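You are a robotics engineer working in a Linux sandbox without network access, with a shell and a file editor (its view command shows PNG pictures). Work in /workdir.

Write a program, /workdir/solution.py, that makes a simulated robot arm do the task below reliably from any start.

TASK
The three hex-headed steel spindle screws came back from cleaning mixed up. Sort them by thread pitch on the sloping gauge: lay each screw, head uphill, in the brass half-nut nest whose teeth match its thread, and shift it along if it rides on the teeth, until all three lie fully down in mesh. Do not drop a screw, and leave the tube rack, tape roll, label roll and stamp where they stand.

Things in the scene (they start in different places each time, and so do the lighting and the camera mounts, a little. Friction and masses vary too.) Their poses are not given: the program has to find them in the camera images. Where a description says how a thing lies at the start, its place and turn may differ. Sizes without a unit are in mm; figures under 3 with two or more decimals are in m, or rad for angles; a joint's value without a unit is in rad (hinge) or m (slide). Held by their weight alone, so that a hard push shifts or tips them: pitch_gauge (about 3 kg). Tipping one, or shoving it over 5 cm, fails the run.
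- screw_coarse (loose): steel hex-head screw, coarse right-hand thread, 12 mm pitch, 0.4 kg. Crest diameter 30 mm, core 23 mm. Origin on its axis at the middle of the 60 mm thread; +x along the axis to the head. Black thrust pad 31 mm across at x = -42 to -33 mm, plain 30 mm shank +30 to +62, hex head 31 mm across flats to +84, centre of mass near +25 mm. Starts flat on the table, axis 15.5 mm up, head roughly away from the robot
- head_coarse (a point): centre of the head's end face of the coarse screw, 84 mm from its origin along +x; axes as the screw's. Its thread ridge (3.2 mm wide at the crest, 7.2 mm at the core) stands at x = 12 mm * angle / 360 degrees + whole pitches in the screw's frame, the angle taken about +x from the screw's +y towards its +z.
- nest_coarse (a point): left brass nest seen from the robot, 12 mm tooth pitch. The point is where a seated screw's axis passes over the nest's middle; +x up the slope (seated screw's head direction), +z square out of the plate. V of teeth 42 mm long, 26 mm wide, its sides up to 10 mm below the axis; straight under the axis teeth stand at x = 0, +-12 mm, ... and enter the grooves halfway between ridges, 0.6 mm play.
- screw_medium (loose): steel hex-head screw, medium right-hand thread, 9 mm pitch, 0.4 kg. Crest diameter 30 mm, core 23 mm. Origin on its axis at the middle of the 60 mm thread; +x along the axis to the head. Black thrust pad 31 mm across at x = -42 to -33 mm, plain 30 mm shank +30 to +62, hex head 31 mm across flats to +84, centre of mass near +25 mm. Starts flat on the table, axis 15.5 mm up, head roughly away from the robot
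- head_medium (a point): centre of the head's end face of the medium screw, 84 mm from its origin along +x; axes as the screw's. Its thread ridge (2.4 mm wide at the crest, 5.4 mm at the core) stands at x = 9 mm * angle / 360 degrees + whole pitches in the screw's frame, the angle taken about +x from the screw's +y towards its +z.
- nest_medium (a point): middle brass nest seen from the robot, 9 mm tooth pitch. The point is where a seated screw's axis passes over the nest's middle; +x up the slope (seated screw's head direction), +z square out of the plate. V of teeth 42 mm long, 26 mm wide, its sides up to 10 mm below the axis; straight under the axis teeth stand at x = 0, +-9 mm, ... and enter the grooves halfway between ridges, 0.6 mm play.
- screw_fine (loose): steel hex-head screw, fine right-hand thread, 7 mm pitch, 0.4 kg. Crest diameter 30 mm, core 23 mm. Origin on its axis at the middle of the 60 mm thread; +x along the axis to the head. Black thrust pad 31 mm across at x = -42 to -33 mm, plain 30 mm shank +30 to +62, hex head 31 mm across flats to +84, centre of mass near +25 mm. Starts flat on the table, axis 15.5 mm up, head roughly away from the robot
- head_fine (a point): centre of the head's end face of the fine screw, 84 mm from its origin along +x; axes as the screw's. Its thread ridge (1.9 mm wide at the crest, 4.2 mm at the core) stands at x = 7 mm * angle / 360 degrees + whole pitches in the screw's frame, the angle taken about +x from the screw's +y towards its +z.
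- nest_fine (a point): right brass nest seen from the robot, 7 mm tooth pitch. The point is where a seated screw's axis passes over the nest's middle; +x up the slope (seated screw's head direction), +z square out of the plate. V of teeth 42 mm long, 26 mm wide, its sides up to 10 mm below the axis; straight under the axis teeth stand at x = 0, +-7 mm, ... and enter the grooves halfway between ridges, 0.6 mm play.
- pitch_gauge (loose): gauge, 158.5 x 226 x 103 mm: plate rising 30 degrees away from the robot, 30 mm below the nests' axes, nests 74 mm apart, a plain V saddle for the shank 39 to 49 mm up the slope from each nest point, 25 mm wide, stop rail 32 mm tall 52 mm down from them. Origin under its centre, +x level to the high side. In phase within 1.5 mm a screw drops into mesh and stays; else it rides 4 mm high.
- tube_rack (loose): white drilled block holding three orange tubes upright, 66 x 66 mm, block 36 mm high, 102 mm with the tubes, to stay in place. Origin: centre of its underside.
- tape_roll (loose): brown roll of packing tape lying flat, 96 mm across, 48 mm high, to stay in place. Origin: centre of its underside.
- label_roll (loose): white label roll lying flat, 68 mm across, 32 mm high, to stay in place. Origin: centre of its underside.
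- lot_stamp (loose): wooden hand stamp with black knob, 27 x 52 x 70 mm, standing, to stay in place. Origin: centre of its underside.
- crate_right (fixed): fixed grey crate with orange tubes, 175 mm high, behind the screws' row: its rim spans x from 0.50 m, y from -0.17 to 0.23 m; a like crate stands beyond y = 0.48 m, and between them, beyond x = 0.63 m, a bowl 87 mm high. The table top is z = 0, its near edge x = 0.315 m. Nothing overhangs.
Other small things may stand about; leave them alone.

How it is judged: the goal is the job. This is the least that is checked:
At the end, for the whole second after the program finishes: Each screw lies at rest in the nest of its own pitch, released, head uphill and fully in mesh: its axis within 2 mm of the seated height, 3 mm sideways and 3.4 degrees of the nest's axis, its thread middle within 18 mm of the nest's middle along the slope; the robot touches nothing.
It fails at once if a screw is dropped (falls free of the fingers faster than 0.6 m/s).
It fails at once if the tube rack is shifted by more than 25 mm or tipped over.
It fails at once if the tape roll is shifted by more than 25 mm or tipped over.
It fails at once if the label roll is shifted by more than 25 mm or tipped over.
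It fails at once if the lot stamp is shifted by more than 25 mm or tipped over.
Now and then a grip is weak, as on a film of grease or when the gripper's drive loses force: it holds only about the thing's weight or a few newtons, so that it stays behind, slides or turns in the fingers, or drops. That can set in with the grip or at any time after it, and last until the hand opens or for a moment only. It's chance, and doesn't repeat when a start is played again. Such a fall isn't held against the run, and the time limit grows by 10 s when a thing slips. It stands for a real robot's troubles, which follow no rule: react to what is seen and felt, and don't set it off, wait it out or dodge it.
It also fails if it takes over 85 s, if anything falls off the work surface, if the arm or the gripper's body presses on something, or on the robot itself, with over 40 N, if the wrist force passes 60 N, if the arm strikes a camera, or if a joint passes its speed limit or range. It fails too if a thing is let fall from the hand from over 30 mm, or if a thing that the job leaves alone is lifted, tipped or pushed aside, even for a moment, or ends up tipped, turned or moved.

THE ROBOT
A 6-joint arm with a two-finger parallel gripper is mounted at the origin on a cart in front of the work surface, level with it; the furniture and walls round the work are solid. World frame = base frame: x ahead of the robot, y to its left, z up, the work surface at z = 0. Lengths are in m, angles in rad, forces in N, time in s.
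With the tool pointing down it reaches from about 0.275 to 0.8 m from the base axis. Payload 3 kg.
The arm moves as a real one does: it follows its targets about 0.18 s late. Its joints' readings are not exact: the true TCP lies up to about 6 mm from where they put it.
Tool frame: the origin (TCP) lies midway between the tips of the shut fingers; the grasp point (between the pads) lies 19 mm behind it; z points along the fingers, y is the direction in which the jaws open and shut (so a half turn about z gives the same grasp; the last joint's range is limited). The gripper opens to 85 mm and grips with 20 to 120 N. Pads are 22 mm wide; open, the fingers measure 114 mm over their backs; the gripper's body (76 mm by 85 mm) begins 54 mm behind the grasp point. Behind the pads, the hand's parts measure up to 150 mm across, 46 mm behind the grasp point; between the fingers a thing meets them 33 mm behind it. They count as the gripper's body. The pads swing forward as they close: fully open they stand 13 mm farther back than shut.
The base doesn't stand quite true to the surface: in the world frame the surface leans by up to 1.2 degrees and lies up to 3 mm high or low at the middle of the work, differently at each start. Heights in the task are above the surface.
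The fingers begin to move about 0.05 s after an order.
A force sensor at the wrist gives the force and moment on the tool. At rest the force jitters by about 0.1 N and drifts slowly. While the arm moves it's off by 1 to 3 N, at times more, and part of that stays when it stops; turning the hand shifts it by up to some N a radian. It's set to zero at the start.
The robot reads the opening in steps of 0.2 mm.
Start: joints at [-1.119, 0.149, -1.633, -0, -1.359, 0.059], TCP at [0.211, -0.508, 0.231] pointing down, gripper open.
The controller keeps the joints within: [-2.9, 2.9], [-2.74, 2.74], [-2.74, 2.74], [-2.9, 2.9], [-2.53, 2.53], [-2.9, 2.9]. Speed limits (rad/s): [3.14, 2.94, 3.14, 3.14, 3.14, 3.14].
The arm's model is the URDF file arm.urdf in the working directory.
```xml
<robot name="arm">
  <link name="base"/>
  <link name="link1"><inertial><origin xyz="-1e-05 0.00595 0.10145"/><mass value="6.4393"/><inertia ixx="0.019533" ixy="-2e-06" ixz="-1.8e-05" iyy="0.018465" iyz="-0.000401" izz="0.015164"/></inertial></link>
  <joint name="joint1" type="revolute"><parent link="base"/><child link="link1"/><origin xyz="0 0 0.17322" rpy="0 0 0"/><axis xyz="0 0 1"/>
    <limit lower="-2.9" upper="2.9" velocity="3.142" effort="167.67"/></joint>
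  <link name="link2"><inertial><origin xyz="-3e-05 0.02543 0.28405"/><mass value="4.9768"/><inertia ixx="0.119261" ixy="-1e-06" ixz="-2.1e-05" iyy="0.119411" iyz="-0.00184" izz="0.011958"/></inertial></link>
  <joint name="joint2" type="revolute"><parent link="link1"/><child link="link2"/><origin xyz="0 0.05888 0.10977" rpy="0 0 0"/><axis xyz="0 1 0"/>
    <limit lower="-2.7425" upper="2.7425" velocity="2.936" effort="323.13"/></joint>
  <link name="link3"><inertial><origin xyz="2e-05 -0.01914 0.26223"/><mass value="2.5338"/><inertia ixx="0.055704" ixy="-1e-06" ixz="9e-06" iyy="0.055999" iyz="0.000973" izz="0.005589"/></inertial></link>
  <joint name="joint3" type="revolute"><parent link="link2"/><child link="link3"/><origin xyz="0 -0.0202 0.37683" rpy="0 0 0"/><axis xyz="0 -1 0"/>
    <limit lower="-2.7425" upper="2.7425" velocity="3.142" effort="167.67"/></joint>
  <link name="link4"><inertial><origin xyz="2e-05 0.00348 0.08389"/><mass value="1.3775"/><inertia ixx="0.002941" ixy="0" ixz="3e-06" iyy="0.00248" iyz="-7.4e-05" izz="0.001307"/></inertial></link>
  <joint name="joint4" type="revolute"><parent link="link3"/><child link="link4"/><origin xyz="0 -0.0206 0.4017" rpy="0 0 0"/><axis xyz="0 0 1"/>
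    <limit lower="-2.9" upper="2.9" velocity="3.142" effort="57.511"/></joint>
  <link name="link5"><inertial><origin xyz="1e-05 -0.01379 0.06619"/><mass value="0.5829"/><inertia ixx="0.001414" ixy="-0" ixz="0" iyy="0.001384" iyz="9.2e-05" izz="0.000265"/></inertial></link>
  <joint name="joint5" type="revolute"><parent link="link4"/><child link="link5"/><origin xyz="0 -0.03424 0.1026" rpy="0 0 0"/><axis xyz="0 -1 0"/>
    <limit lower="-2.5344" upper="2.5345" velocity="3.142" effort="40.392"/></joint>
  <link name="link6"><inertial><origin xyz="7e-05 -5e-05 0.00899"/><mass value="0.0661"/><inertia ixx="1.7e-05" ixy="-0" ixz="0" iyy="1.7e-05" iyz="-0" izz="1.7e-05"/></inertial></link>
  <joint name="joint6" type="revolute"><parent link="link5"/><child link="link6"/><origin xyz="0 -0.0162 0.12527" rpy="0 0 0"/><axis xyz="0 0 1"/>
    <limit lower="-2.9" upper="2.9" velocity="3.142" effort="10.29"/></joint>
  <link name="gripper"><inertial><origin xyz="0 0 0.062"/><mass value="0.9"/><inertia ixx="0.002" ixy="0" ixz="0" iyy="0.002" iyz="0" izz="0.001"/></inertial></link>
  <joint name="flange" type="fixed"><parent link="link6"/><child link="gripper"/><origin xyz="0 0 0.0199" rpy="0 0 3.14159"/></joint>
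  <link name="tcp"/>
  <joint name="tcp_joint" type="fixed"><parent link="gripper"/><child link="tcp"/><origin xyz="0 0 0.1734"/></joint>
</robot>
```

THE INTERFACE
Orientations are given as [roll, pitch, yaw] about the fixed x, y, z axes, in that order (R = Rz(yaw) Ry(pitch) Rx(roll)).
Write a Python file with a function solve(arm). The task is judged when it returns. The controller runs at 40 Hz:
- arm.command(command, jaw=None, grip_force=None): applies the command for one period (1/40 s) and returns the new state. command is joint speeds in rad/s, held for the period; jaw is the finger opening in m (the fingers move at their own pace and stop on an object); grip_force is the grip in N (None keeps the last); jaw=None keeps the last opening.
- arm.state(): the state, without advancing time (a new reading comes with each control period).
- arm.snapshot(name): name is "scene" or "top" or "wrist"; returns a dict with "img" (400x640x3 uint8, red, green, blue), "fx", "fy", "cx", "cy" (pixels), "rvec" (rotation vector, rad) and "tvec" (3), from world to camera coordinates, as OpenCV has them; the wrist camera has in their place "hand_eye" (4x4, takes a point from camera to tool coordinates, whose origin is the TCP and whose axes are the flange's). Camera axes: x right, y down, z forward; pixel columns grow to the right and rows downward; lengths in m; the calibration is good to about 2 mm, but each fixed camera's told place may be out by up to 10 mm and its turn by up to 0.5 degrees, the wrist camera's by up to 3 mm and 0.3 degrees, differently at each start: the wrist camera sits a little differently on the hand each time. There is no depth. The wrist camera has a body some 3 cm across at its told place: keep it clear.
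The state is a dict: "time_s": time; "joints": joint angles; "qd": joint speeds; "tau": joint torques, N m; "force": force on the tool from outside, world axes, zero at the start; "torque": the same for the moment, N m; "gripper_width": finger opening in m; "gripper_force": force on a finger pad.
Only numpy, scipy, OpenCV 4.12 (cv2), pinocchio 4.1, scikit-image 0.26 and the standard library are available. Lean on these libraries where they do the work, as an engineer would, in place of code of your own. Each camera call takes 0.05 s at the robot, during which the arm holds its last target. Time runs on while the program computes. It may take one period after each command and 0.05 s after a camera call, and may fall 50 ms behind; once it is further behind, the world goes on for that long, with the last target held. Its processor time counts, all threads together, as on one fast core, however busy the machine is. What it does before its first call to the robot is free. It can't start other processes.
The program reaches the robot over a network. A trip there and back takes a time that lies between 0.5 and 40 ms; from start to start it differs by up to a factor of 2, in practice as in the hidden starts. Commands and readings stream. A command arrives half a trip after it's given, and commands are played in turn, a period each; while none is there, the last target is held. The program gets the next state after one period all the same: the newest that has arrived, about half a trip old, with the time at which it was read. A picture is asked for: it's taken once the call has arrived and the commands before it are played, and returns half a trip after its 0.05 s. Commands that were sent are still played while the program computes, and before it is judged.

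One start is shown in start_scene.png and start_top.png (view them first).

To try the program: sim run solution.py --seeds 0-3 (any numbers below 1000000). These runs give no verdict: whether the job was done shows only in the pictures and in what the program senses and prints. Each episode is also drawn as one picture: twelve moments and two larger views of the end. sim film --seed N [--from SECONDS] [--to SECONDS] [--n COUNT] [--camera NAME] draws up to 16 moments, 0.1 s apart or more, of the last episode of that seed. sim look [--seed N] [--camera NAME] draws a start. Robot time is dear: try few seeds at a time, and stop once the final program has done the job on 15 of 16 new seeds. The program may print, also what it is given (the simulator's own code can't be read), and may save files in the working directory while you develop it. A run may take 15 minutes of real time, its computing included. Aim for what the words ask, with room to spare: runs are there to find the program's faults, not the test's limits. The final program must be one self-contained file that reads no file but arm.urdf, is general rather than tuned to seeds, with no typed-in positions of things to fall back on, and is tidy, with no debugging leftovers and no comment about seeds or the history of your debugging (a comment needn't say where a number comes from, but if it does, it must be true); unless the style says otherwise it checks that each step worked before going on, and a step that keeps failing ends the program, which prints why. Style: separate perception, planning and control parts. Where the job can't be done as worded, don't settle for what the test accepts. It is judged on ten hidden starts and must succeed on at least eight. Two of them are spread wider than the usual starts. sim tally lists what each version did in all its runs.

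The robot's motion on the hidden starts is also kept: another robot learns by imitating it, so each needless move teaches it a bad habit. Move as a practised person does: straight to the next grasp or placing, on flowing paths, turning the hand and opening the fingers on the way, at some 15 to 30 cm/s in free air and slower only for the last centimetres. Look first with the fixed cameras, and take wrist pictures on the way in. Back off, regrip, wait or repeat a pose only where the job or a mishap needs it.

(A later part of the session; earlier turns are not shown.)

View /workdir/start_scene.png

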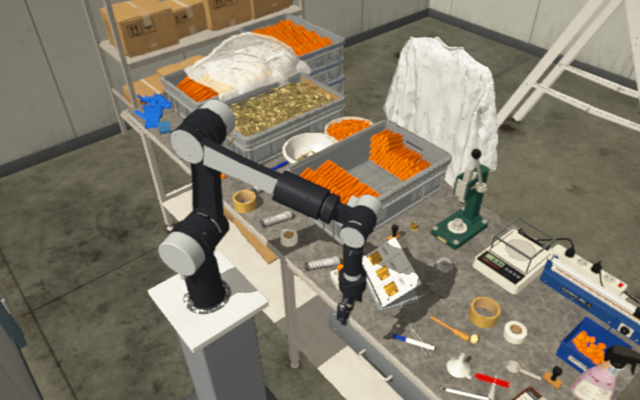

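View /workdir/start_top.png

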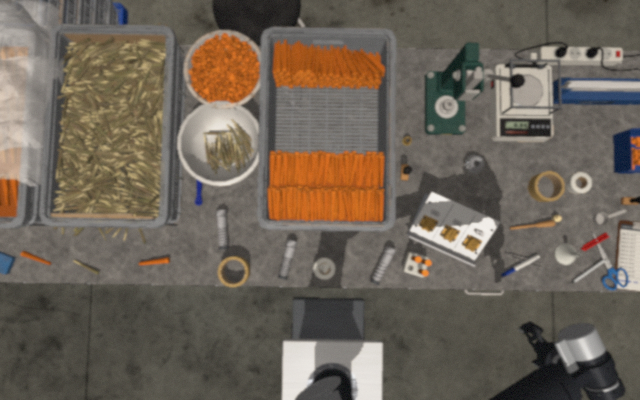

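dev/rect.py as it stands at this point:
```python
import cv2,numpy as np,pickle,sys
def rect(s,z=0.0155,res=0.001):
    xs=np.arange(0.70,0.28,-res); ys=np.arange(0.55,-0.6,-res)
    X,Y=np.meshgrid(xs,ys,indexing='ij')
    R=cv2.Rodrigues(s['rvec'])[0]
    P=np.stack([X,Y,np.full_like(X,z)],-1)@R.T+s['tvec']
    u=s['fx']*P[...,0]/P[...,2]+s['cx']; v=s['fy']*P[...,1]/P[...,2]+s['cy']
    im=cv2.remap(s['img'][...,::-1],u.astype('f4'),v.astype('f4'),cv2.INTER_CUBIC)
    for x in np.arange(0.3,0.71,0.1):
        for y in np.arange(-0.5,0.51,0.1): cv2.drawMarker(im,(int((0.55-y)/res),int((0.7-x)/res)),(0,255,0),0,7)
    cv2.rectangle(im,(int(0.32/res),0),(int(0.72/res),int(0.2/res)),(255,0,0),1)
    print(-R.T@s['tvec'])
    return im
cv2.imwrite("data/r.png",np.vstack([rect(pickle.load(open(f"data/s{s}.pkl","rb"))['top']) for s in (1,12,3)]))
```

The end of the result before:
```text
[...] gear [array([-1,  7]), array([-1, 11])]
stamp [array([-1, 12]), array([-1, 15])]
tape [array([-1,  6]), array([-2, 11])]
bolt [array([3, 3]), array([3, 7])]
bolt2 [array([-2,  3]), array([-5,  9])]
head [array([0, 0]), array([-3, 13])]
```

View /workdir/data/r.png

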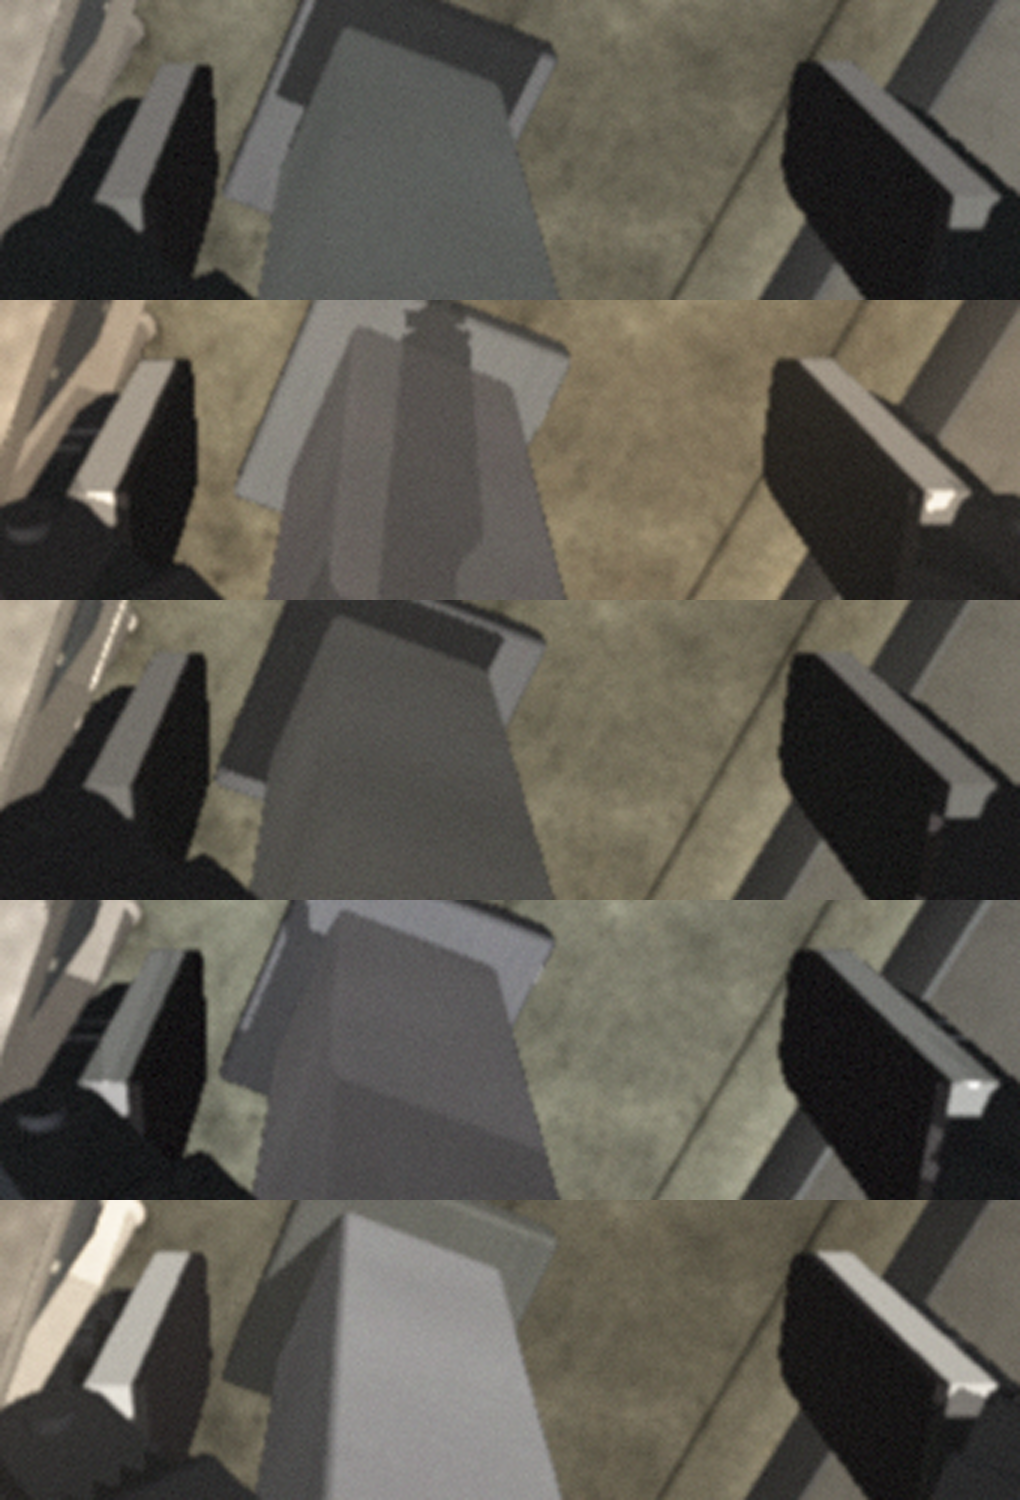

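```bash
cd /workdir; cat > dev/top.py <<'E'
import cv2,numpy as np,pickle,time
from scipy.spatial.transform import Rotation
MM=1e-3
def make_pose(R=np.eye(3),p=(0,0,0)):
    T=np.eye(4);T[:3,:3]=R;T[:3,3]=p;return T
def apply(T,P): return P@T[:3,:3].T+T[:3,3]
class View:
    def __init__(s,shot,T=None):
        s.img=shot['img']; s.f=np.array([shot['fx'],shot['fy']]); s.c=np.array([shot['cx'],shot['cy']])
        s.pose=np.linalg.inv(make_pose(cv2.Rodrigues(np.asarray(shot['rvec']))[0],shot['tvec'])) if T is None else T@shot['hand_eye']
        s.inv=np.linalg.inv(s.pose)
    def project(s,P):
        c=apply(s.inv,P); return c[...,:2]/c[...,2:]*s.f+s.c
    def on_plane(s,uv,z):
        r=np.c_[(np.atleast_2d(uv)-s.c)/s.f,np.ones(len(np.atleast_2d(uv)))]@s.pose[:3,:3].T; o=s.pose[:3,3]
        return o+r*(z-o[2])/r[:,2:]
    def rectify(s,img,frame,xs,ys):
        """rows along x, cols along y"""
        A=np.c_[frame[:3,1]*(ys[1]-ys[0]),frame[:3,0]*(xs[1]-xs[0]),apply(frame,np.array([xs[0],ys[0],0]))-s.pose[:3,3]]
        K=np.array([[s.f[0],0,s.c[0]],[0,s.f[1],s.c[1]],[0,0,1]])
        return cv2.warpPerspective(img,K@s.inv[:3,:3]@A,(len(ys),len(xs)),flags=cv2.INTER_LINEAR|cv2.WARP_INVERSE_MAP,borderMode=cv2.BORDER_REPLICATE)
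def level(x,y,z,yaw): return make_pose(Rotation.from_euler('z',yaw).as_matrix(),(x,y,z))
def shift(a,dx,dy): return np.roll(a,(-dx,-dy),(0,1))
def screw_score(L,res):
    n=lambda mm:int(round(mm*MM/res))
    odd=lambda mm:n(mm)//2*2+1
    seg=cv2.blur(L,(odd(6),odd(12))); core=cv2.blur(L,(odd(12),odd(12)))
    ridge=np.clip(core-np.maximum(shift(seg,0,n(21)),shift(seg,0,-n(21))),-0.15,0.2)
    bar=shift(cv2.blur(ridge,(1,odd(105))),n(26),0)
    cross=cv2.blur(L,(odd(18),odd(3)))
    pad=shift(cross,n(-39),0)
    tip=np.clip(shift(cross,n(-24),0)-pad,-0.2,0.45)
    beyond=np.clip(shift(cross,n(-51),0)-pad,-0.1,0.15)
    head=np.clip(shift(cross,n(78),0)-shift(cross,n(93),0),-0.1,0.2)
    return bar/0.2*0.6+tip/0.45*0.2+beyond/0.15*0.1+head/0.2*0.1
def find_screws(view,yaws):
    rgb=view.img.astype('f4')+8
    L=np.log(rgb.min(2)); res=3*MM
    cands=[]
    for yaw in yaws:
        F=level(0.47,0.1,0.018,yaw); c,s=abs(np.cos(yaw)),abs(np.sin(yaw))
        hx,hy=0.22*c+0.55*s+0.1,0.22*s+0.55*c+0.05
        xs=np.arange(-hx,hx,res); ys=np.arange(-hy,hy,res)
        S=screw_score(view.rectify(L,F,xs,ys),res)
        i,j=np.nonzero((S>0.3)&(S>=cv2.dilate(S,np.ones((9,9)))))
        for p,v in zip(apply(F,np.c_[xs[i],ys[j],0*i]),S[i,j]):
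            if 0.32<p[0]<0.68 and -0.4<p[1]<0.6 and not(p[0]>0.48 and -0.19<p[1]<0.25): cands.append((v,p[0],p[1],yaw))
    cands.sort(reverse=True); out=[]
    for v,x,y,yaw in cands:
        mid=np.array([x+.021*np.cos(yaw),y+.021*np.sin(yaw)])
        if all(np.linalg.norm(mid-o[4])>0.04 for o in out): out.append((v,x,y,yaw,mid))
    return out
if __name__=="__main__":
    tops=pickle.load(open("data/tops.pkl","rb")); ims=[]
    for s,shot in tops.items():
        v=View(shot); t=time.process_time(); out=find_screws(v,np.radians(np.arange(-70,71,4))); t=time.process_time()-t
        print(s,"%.2f"%t,[("%.2f %.2f %.2f %d"%(o[0],o[1],o[2],np.degrees(o[3]))) for o in out[:5]])
E
python dev/top.py
```

```text
0 0.77 ['1.00 0.46 -0.18 -42', '1.00 0.42 0.46 6', '1.00 0.40 0.13 2', '0.81 0.56 0.56 -2', '0.76 0.53 -0.33 58']
1 0.70 ['0.97 0.39 -0.17 -10', '0.96 0.39 0.21 18', '0.87 0.54 0.57 -6', '0.85 0.53 0.28 -2', '0.81 0.50 -0.27 -18']
2 0.73 ['1.00 0.68 0.45 38', '1.00 0.45 0.24 18', '1.00 0.39 0.17 -14', '1.00 0.42 -0.18 -26', '0.84 0.55 0.55 -6']
3 0.75 ['1.00 0.41 -0.16 -38', '1.00 0.39 0.45 42', '0.99 0.41 0.19 34', '0.97 0.68 0.45 42', '0.86 0.55 0.55 2']
4 0.73 ['1.00 0.39 0.43 2', '1.00 0.39 0.18 -18', '0.99 0.68 0.45 38', '0.98 0.40 -0.17 -29', '0.83 0.66 0.31 -50']
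5 0.75 ['1.00 0.51 0.27 2', '1.00 0.40 0.13 -18', '0.98 0.40 -0.12 10', '0.93 0.68 0.45 42', '0.80 0.55 0.55 -2']
6 0.74 ['1.00 0.39 0.17 10', '1.00 0.39 -0.15 29', '0.99 0.51 0.37 -2', '0.96 0.68 0.45 38', '0.81 0.55 0.55 -6']
7 0.72 ['0.99 0.39 0.21 -6', '0.98 0.41 -0.06 6', '0.93 0.53 0.32 14', '0.82 0.55 0.55 -6', '0.79 0.52 -0.30 62']
8 0.66 ['1.00 0.49 0.41 6', '1.00 0.40 0.11 -2', '1.00 0.39 -0.14 -29', '0.83 0.55 0.55 -6', '0.80 0.68 0.29 -38']
9 0.70 ['1.00 0.43 0.43 42', '1.00 0.39 0.18 -6', '1.00 0.39 -0.04 6', '0.92 0.68 0.45 38', '0.83 0.55 0.55 -6']
10 0.60 ['1.00 0.45 0.23 29', '0.98 0.48 0.38 29', '0.96 0.38 -0.14 -2', '0.84 0.68 0.45 38', '0.82 0.55 0.55 -2']
11 0.71 ['1.00 0.43 0.45 -14', '1.00 0.40 -0.15 -29', '0.96 0.68 0.45 42', '0.94 0.38 0.22 6', '0.84 0.55 0.55 -6']
12 0.71 ['1.00 0.54 0.36 -18', '1.00 0.49 0.27 -2', '1.00 0.38 -0.08 -22', '0.83 0.55 0.57 -6', '0.79 0.55 -0.22 -38']
13 0.72 ['1.00 0.51 0.37 -18', '0.99 0.39 0.15 38', '0.95 0.38 -0.15 -6', '0.88 0.68 0.45 38', '0.82 0.55 0.55 2']
14 0.77 ['1.00 0.49 0.33 -22', '1.00 0.39 0.11 10', '1.00 0.38 -0.18 -46', '0.94 0.68 0.45 38', '0.83 0.55 0.55 -2']
15 0.76 ['1.00 0.46 0.40 22', '1.00 0.41 0.13 -38', '1.00 0.38 -0.12 10', '0.95 0.68 0.45 38', '0.79 0.55 0.55 -6']
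16 0.77 ['1.00 0.53 0.29 -14', '1.00 0.42 0.17 46', '1.00 0.40 -0.11 6', '0.92 0.68 0.45 38', '0.83 0.68 0.29 -29']
17 0.79 ['1.00 0.49 0.29 -6', '1.00 0.38 -0.12 -22', '0.99 0.40 0.08 -38', '0.92 0.68 0.45 38', '0.84 0.55 0.55 -2']
18 0.75 ['1.00 0.52 0.30 34', '1.00 0.40 -0.09 6', '1.00 0.38 0.18 -18', '0.98 0.68 0.45 42', '0.88 0.55 0.55 -2']
19 0.78 ['1.00 0.39 0.44 18', '0.99 0.39 0.16 -18', '0.98 0.38 -0.18 -38', '0.94 0.68 0.45 38', '0.81 0.51 -0.30 58']
20 0.74 ['1.00 0.53 0.26 29', '1.00 0.39 -0.09 -26', '0.93 0.39 0.18 6', '0.81 0.55 -0.20 6', '0.79 0.66 0.31 -50']
21 0.70 ['0.99 0.40 -0.17 -6', '0.97 0.40 0.09 -14', '0.82 0.55 0.27 -10', '0.82 0.55 0.55 -2', '0.81 0.59 -0.20 14']
22 0.69 ['1.00 0.43 0.24 34', '1.00 0.41 0.43 -6', '1.00 0.38 -0.12 -6', '1.00 0.68 0.45 38', '0.79 0.54 0.55 -6']
23 0.76 ['1.00 0.50 0.34 -10', '1.00 0.41 -0.20 6', '1.00 0.40 0.12 10', '1.00 0.68 0.45 38', '0.83 0.53 -0.32 62']
24 0.78 ['1.00 0.44 0.44 -22', '1.00 0.41 0.13 -10', '1.00 0.39 -0.22 10', '0.95 0.68 0.45 42', '0.80 0.55 0.55 -6']
25 0.74 ['0.99 0.46 0.33 6', '0.96 0.38 -0.10 26', '0.96 0.40 0.03 18', '0.80 0.55 0.55 -6', '0.71 0.67 0.55 -6']
26 0.78 ['1.00 0.43 -0.16 -42', '0.98 0.68 0.45 38', '0.98 0.45 0.34 14', '0.95 0.40 0.06 2', '0.82 0.55 0.55 -2']
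27 0.80 ['1.00 0.49 0.42 -22', '1.00 0.41 -0.01 -22', '1.00 0.38 0.20 -10', '0.85 0.55 0.55 -6', '0.81 0.68 0.45 38']
28 0.76 ['1.00 0.48 0.33 -10', '1.00 0.41 0.14 14', '1.00 0.40 -0.21 34', '0.84 0.56 0.54 -6', '0.80 0.59 -0.24 -42']
29 0.80 ['1.00 0.53 0.27 -2', '1.00 0.40 -0.07 -2', '1.00 0.38 0.13 6', '0.97 0.68 0.45 38', '0.86 0.55 0.55 -2']
30 0.77 ['1.00 0.48 0.36 -22', '1.00 0.41 0.09 2', '1.00 0.40 -0.15 22', '0.86 0.55 0.55 -2', '0.80 0.66 0.31 -50']
31 0.86 ['1.00 0.49 0.37 -18', '1.00 0.45 -0.18 -29', '1.00 0.42 0.07 38', '0.86 0.56 0.54 -6', '0.78 0.68 0.29 -34']
32 0.67 ['1.00 0.41 0.06 -2', '0.96 0.42 0.45 2', '0.95 0.39 -0.16 -18', '0.80 0.68 0.45 46', '0.79 0.55 0.55 -6']
33 0.85 ['0.97 0.40 0.18 -29', '0.95 0.42 0.28 6', '0.87 0.37 -0.13 2', '0.85 0.68 0.45 42', '0.80 0.66 0.31 -46']
34 0.84 ['0.99 0.48 0.24 14', '0.97 0.44 0.41 14', '0.97 0.38 -0.17 22', '0.87 0.68 0.45 38', '0.82 0.55 0.55 -2']
35 0.85 ['0.98 0.68 0.45 38', '0.96 0.40 0.11 -29', '0.95 0.42 0.39 22', '0.90 0.41 -0.09 -38', '0.80 0.55 0.55 -6']
36 0.77 ['1.00 0.56 0.31 -10', '1.00 0.39 -0.13 2', '0.99 0.41 0.17 22', '0.94 0.68 0.45 38', '0.81 0.55 0.55 -6']
37 0.87 ['1.00 0.68 0.45 38', '1.00 0.38 0.16 -2', '0.99 0.48 0.35 29', '0.98 0.40 -0.20 -22', '0.83 0.55 0.55 -6']
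38 0.80 ['0.98 0.41 -0.17 -38', '0.98 0.68 0.44 38', '0.96 0.40 0.11 6', '0.92 0.68 0.29 -34', '0.82 0.55 0.54 -6']
39 0.77 ['1.00 0.54 0.29 -14', '1.00 0.41 -0.22 -6', '1.00 0.41 0.07 -46', '0.99 0.68 0.45 38', '0.81 0.55 0.55 -6']
```

```bash
cd /workdir; cat > dev/top2.py <<'E'
from top import *
import itertools
def screw_score(L,res):
    n=lambda mm:int(round(mm*MM/res))
    odd=lambda mm:n(mm)//2*2+1
    seg=cv2.blur(L,(1,odd(12))); core=cv2.blur(L,(odd(12),odd(12)))
    ridge=np.tanh((core-np.maximum(shift(seg,0,n(20)),shift(seg,0,-n(20))))/0.25)
    bar=shift(cv2.blur(ridge,(1,odd(104))),n(26),0)
    cross=cv2.blur(L,(odd(18),1))
    pad=shift(cross,n(-39),0)
    tip=np.tanh((shift(cross,n(-26),0)-pad)/0.5)
    beyond=np.tanh((shift(cross,n(-51),0)-pad)/0.2)
    head=np.tanh((shift(cross,n(77),0)-shift(cross,n(92),0))/0.3)
    return bar*0.6+tip*0.2+beyond*0.1+head*0.1
def find_screws(view,yaws,free):
    L=np.log(view.img.min(2).astype('f4')+8); res=4*MM
    cands=[]
    def scan(F,hx,hy,res):
        xs=np.arange(-hx,hx,res); ys=np.arange(-hy,hy,res)
        S=screw_score(view.rectify(L,F,xs,ys),res)
        i,j=np.nonzero((S>0.25)&(S>=cv2.dilate(S,np.ones((7,7),'u1'))))
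        return S[i,j],apply(F,np.c_[xs[i],ys[j],0*i])
    for yaw in yaws:
        c,s=abs(np.cos(yaw)),abs(np.sin(yaw))
        v,P=scan(level(0.49,0.05,0.018,yaw),0.18*c+0.55*s+0.1,0.18*s+0.55*c+0.03,res)
        mid=P+0.021*np.array([np.cos(yaw),np.sin(yaw),0]); ok=free(mid)
        cands+=[(a,b,yaw,m) for a,b,m in zip(v[ok],P[ok],mid[ok])]
    cands.sort(key=lambda c:-c[0]); out=[]
    for c in cands:
        if all(np.linalg.norm(c[3]-o[3])>0.045 for o in out): out.append(c)
        if len(out)==5: break
    return out
def disc(r0,r1,res):
    n=int(r1/res)+1; r=np.hypot(*np.mgrid[-n:n+1,-n:n+1])*res; k=((r>=r0)&(r<=r1)).astype('f4'); return k/k.sum()
def find_things(view):
    rgb=view.img.astype('f4')+8; R,G,B=rgb.transpose(2,0,1)
    res=3*MM; xs=np.arange(0.28,0.75,res); ys=np.arange(-0.65,0.55,res)
    X,Y=np.meshgrid(xs,ys,indexing='ij')
    zone=(X>0.32)&(X<0.62)&(Y<0.5)&~((X>0.46)&(Y>-0.21)&(Y<0.27))
    def plane(im,z): return view.rectify(im,make_pose(p=(0,0,z)),xs,ys)
    def mean(im,r0,r1): return cv2.filter2D(im,-1,disc(r0*MM,r1*MM,res))
    def peak(S,zone): 
        i=np.argmax(np.where(zone,S,-9)); return np.array([X.flat[i],Y.flat[i]]),S.flat[i]
    warm=(R-B)/(R+B); warm-=np.median(plane(warm,0)[zone]); red=(R-G)/(R+G)
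    # gauge
    brass=((warm>0.2)&(red<0.22)).astype('f4'); b=plane(brass,0.055); blob=mean(b,0,20)-mean(b,34,42)
    i,j=np.nonzero((blob>0.4)&(blob>=cv2.dilate(blob,np.ones((11,11),'u1'))))
    soft=mean(b,0,30); cx=mean(b*X.astype('f4'),0,30); cy=mean(b*Y.astype('f4'),0,30)
    P=np.c_[cx[i,j],cy[i,j]]/soft[i,j][:,None]; best=(9,)
    P=P[np.argsort(P[:,1])]
    for a,m,c in itertools.combinations(P,3):
        e=abs(np.linalg.norm(c-a)-0.148)+2*np.linalg.norm((a+c)/2-m)
        if e<best[0]: best=(e,(a+m+c)/3,np.arctan2(-(c-a)[0],(c-a)[1]))
    e,gc,gy=best
    u=(X-gc[0])*np.cos(gy)+(Y-gc[1])*np.sin(gy); w=-(X-gc[0])*np.sin(gy)+(Y-gc[1])*np.cos(gy)
    zone&=~((u>-0.07)&(abs(w)<0.13))
    out=dict(gauge=(gc,e,gy))
    wz=np.clip(plane(warm,0.048),-0.05,0.3); out['tape']=peak(mean(wz,39,47)-mean(wz,53,60),zone&(Y>-0.3))
    Lz=plane(np.log(R),0.036); orange=mean(plane((warm>0.3).astype('f4'),0.07),0,36)
    out['rack']=peak(np.tanh((mean(Lz,15,34)-mean(Lz,48,56))/0.7)*np.tanh(orange/0.1),zone&(Y>-0.45)&(np.hypot(X-out['tape'][0][0],Y-out['tape'][0][1])>0.07))
    Lz=plane(np.log(B),0.032)
    out['label']=peak(mean(Lz,22,32)-mean(Lz,38,46),zone&(Y>-0.45)&(np.hypot(X-out['rack'][0][0],Y-out['rack'][0][1])>0.06))
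    def free(P):
        x,y=P[:,0],P[:,1]; d=P[:,:2]-gc; u=d@[np.cos(gy),np.sin(gy)]; w=d@[-np.sin(gy),np.cos(gy)]
        ok=(x>0.32)&(x<0.64)&(y>-0.45)&(y<0.56)&~((x>0.48)&(((y>-0.205)&(y<0.255))|(y>0.46)))&~((u>-0.08)&(u<0.13)&(abs(w)<0.135))
        for k,r in(('tape',.05),('rack',.045),('label',.04)): ok&=np.linalg.norm(P[:,:2]-out[k][0],axis=1)>r
        return ok
    return out,free
if __name__=="__main__":
    tops=pickle.load(open("data/tops.pkl","rb")); ims=[]
    for s,shot in tops.items():
        v=View(shot); t=time.process_time(); th,free=find_things(v); t1=time.process_time(); out=find_screws(v,np.radians(np.arange(-66,67,6)),free); t2=time.process_time()
        print(s,"%.2f %.2f"%(t1-t,t2-t1),[("%.2f"%o[0]) for o in out[:5]],{k:"%.3f"%x[1] for k,x in th.items()},th['gauge'][0].round(3),np.degrees(th['gauge'][2]).round())
        im=cv2.resize(shot['img'][...,::-1],None,fx=1.4,fy=1.4,interpolation=cv2.INTER_CUBIC)
        pr=lambda p:tuple(((v.project(np.array(p,float))+.5)*1.4).astype(int))
        for k,o in enumerate(out[:3]):
            F=level(*o[1],o[2]); cv2.line(im,pr(apply(F,np.array([-.042,0,0]))),pr(apply(F,np.array([.084,0,0]))),(0,0,255),1)
        for k,z,r in(('tape',.048,21),('rack',.036,18),('label',.032,15)): cv2.circle(im,pr([*th[k][0],z]),r,dict(tape=(0,255,0),rack=(255,0,0),label=(255,0,255))[k],1)
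        F=level(*th['gauge'][0],.055,th['gauge'][2]); cv2.line(im,pr(apply(F,np.array([0,-.074,0]))),pr(apply(F,np.array([0,.074,0]))),(255,0,0),1)
        im=im[215:415,230:720].copy(); cv2.putText(im,str(s),(5,20),0,0.7,(0,0,255),2); ims.append(im)
    cv2.imwrite("data/r.png",np.vstack([np.hstack(ims[i*4:i*4+4]) for i in range(10)]))
E
python dev/top2.py
```

View /workdir/data/r.png

```text
0 0.33 0.19 ['0.86', '0.86', '0.86', '0.46', '0.41'] {'gauge': '0.000', 'tape': '0.196', 'rack': '0.524', 'label': '0.682'} [ 0.534 -0.358] -40.0
1 0.35 0.18 ['0.81', '0.77', '0.64', '0.43', '0.42'] {'gauge': '0.001', 'tape': '0.194', 'rack': '0.528', 'label': '0.661'} [ 0.508 -0.369] -13.0
2 0.32 0.19 ['0.88', '0.85', '0.84', '0.42', '0.41'] {'gauge': '0.001', 'tape': '0.209', 'rack': '0.577', 'label': '0.739'} [ 0.512 -0.366] -38.0
3 0.32 0.18 ['0.85', '0.85', '0.82', '0.47', '0.47'] {'gauge': '0.001', 'tape': '0.208', 'rack': '0.610', 'label': '0.642'} [ 0.5   -0.373] -23.0
4 0.33 0.21 ['0.86', '0.81', '0.81', '0.49', '0.43'] {'gauge': '0.001', 'tape': '0.196', 'rack': '0.447', 'label': '0.638'} [ 0.546 -0.354] -38.0
5 0.35 0.20 ['0.87', '0.85', '0.82', '0.52', '0.46'] {'gauge': '0.001', 'tape': '0.169', 'rack': '0.538', 'label': '0.655'} [ 0.538 -0.339] -32.0
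6 0.34 0.21 ['0.88', '0.84', '0.82', '0.48', '0.42'] {'gauge': '0.001', 'tape': '0.200', 'rack': '0.412', 'label': '0.585'} [ 0.524 -0.367] -30.0
7 0.35 0.21 ['0.82', '0.78', '0.74', '0.47', '0.44'] {'gauge': '0.001', 'tape': '0.220', 'rack': '0.447', 'label': '0.679'} [ 0.531 -0.333] -34.0
8 0.35 0.19 ['0.92', '0.92', '0.86', '0.53', '0.44'] {'gauge': '0.002', 'tape': '0.169', 'rack': '0.456', 'label': '0.668'} [ 0.513 -0.335] -18.0
9 0.33 0.20 ['0.91', '0.90', '0.83', '0.47', '0.44'] {'gauge': '0.001', 'tape': '0.213', 'rack': '0.481', 'label': '0.657'} [ 0.54  -0.374] -18.0
10 0.33 0.17 ['0.83', '0.81', '0.79', '0.38', '0.36'] {'gauge': '0.002', 'tape': '0.186', 'rack': '0.644', 'label': '0.658'} [ 0.547 -0.371] -36.0
11 0.33 0.18 ['0.92', '0.91', '0.82', '0.43', '0.42'] {'gauge': '0.001', 'tape': '0.204', 'rack': '0.645', 'label': '0.760'} [ 0.505 -0.353] -40.0
12 0.33 0.17 ['0.90', '0.89', '0.87', '0.52', '0.46'] {'gauge': '0.001', 'tape': '0.209', 'rack': '0.518', 'label': '0.633'} [ 0.509 -0.313] -35.0
13 0.32 0.19 ['0.87', '0.85', '0.79', '0.45', '0.44'] {'gauge': '0.001', 'tape': '0.196', 'rack': '0.566', 'label': '0.678'} [ 0.541 -0.336] -33.0
14 0.32 0.19 ['0.89', '0.89', '0.85', '0.47', '0.41'] {'gauge': '0.001', 'tape': '0.207', 'rack': '0.535', 'label': '0.795'} [ 0.537 -0.369] -15.0
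15 0.32 0.19 ['0.87', '0.87', '0.85', '0.45', '0.44'] {'gauge': '0.001', 'tape': '0.187', 'rack': '0.454', 'label': '0.570'} [ 0.534 -0.339] -39.0
16 0.31 0.19 ['0.90', '0.87', '0.85', '0.51', '0.47'] {'gauge': '0.002', 'tape': '0.219', 'rack': '0.504', 'label': '0.644'} [ 0.525 -0.361] -30.0
17 0.31 0.18 ['0.85', '0.85', '0.83', '0.45', '0.43'] {'gauge': '0.001', 'tape': '0.198', 'rack': '0.462', 'label': '0.632'} [ 0.54  -0.376] -30.0
18 0.31 0.20 ['0.86', '0.85', '0.82', '0.47', '0.43'] {'gauge': '0.001', 'tape': '0.205', 'rack': '0.586', 'label': '0.705'} [ 0.519 -0.342] -38.0
19 0.32 0.19 ['0.84', '0.83', '0.80', '0.43', '0.41'] {'gauge': '0.001', 'tape': '0.191', 'rack': '0.553', 'label': '0.656'} [ 0.52  -0.331] -39.0
20 0.32 0.19 ['0.89', '0.86', '0.83', '0.52', '0.45'] {'gauge': '0.006', 'tape': '0.188', 'rack': '0.279', 'label': '0.731'} [ 0.507 -0.368] -25.0
21 0.32 0.19 ['0.80', '0.79', '0.65', '0.43', '0.42'] {'gauge': '0.002', 'tape': '0.195', 'rack': '0.478', 'label': '0.685'} [ 0.538 -0.349] -37.0
22 0.32 0.19 ['0.89', '0.88', '0.86', '0.47', '0.46'] {'gauge': '0.001', 'tape': '0.199', 'rack': '0.442', 'label': '0.631'} [ 0.515 -0.376] -21.0
23 0.32 0.19 ['0.89', '0.88', '0.87', '0.44', '0.42'] {'gauge': '0.001', 'tape': '0.206', 'rack': '0.623', 'label': '0.761'} [ 0.535 -0.348] -37.0
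24 0.32 0.19 ['0.89', '0.88', '0.85', '0.47', '0.45'] {'gauge': '0.001', 'tape': '0.176', 'rack': '0.341', 'label': '0.548'} [ 0.513 -0.364] -25.0
25 0.32 0.19 ['0.83', '0.82', '0.80', '0.47', '0.44'] {'gauge': '0.001', 'tape': '0.191', 'rack': '0.649', 'label': '0.713'} [ 0.507 -0.386] -29.0
26 0.32 0.19 ['0.84', '0.78', '0.78', '0.47', '0.40'] {'gauge': '0.001', 'tape': '0.208', 'rack': '0.536', 'label': '0.636'} [ 0.521 -0.376] -20.0
27 0.31 0.20 ['0.89', '0.87', '0.85', '0.47', '0.45'] {'gauge': '0.001', 'tape': '0.209', 'rack': '0.535', 'label': '0.711'} [ 0.532 -0.368] -31.0
28 0.32 0.19 ['0.93', '0.92', '0.89', '0.48', '0.48'] {'gauge': '0.002', 'tape': '0.213', 'rack': '0.516', 'label': '0.648'} [ 0.545 -0.332] -39.0
29 0.32 0.19 ['0.89', '0.88', '0.85', '0.47', '0.45'] {'gauge': '0.002', 'tape': '0.199', 'rack': '0.505', 'label': '0.691'} [ 0.501 -0.357] -32.0
30 0.31 0.19 ['0.92', '0.90', '0.88', '0.49', '0.45'] {'gauge': '0.000', 'tape': '0.194', 'rack': '0.582', 'label': '0.734'} [ 0.508 -0.363] -23.0
31 0.31 0.18 ['0.94', '0.90', '0.89', '0.51', '0.46'] {'gauge': '0.001', 'tape': '0.212', 'rack': '0.439', 'label': '0.670'} [ 0.546 -0.381] -27.0
32 0.32 0.19 ['0.86', '0.78', '0.77', '0.44', '0.43'] {'gauge': '0.001', 'tape': '0.201', 'rack': '0.445', 'label': '0.517'} [ 0.506 -0.354] -31.0
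33 0.32 0.19 ['0.82', '0.77', '0.70', '0.48', '0.46'] {'gauge': '0.001', 'tape': '0.202', 'rack': '0.485', 'label': '0.633'} [ 0.521 -0.353] -33.0
34 0.32 0.19 ['0.81', '0.80', '0.47', '0.45', '0.44'] {'gauge': '0.002', 'tape': '0.193', 'rack': '0.460', 'label': '0.629'} [ 0.496 -0.339] -21.0
35 0.31 0.19 ['0.79', '0.79', '0.72', '0.43', '0.41'] {'gauge': '0.001', 'tape': '0.197', 'rack': '0.447', 'label': '0.688'} [ 0.512 -0.365] -13.0
36 0.31 0.19 ['0.87', '0.85', '0.83', '0.43', '0.42'] {'gauge': '0.001', 'tape': '0.197', 'rack': '0.409', 'label': '0.662'} [ 0.506 -0.364] -28.0
37 0.31 0.19 ['0.86', '0.82', '0.81', '0.43', '0.43'] {'gauge': '0.001', 'tape': '0.219', 'rack': '0.437', 'label': '0.699'} [ 0.532 -0.35 ] -20.0
38 0.32 0.19 ['0.81', '0.78', '0.46', '0.45', '0.43'] {'gauge': '0.002', 'tape': '0.212', 'rack': '0.424', 'label': '0.683'} [ 0.522 -0.373] -22.0
39 0.32 0.18 ['0.90', '0.90', '0.86', '0.44', '0.42'] {'gauge': '0.000', 'tape': '0.212', 'rack': '0.563', 'label': '0.712'} [ 0.523 -0.354] -31.0
```

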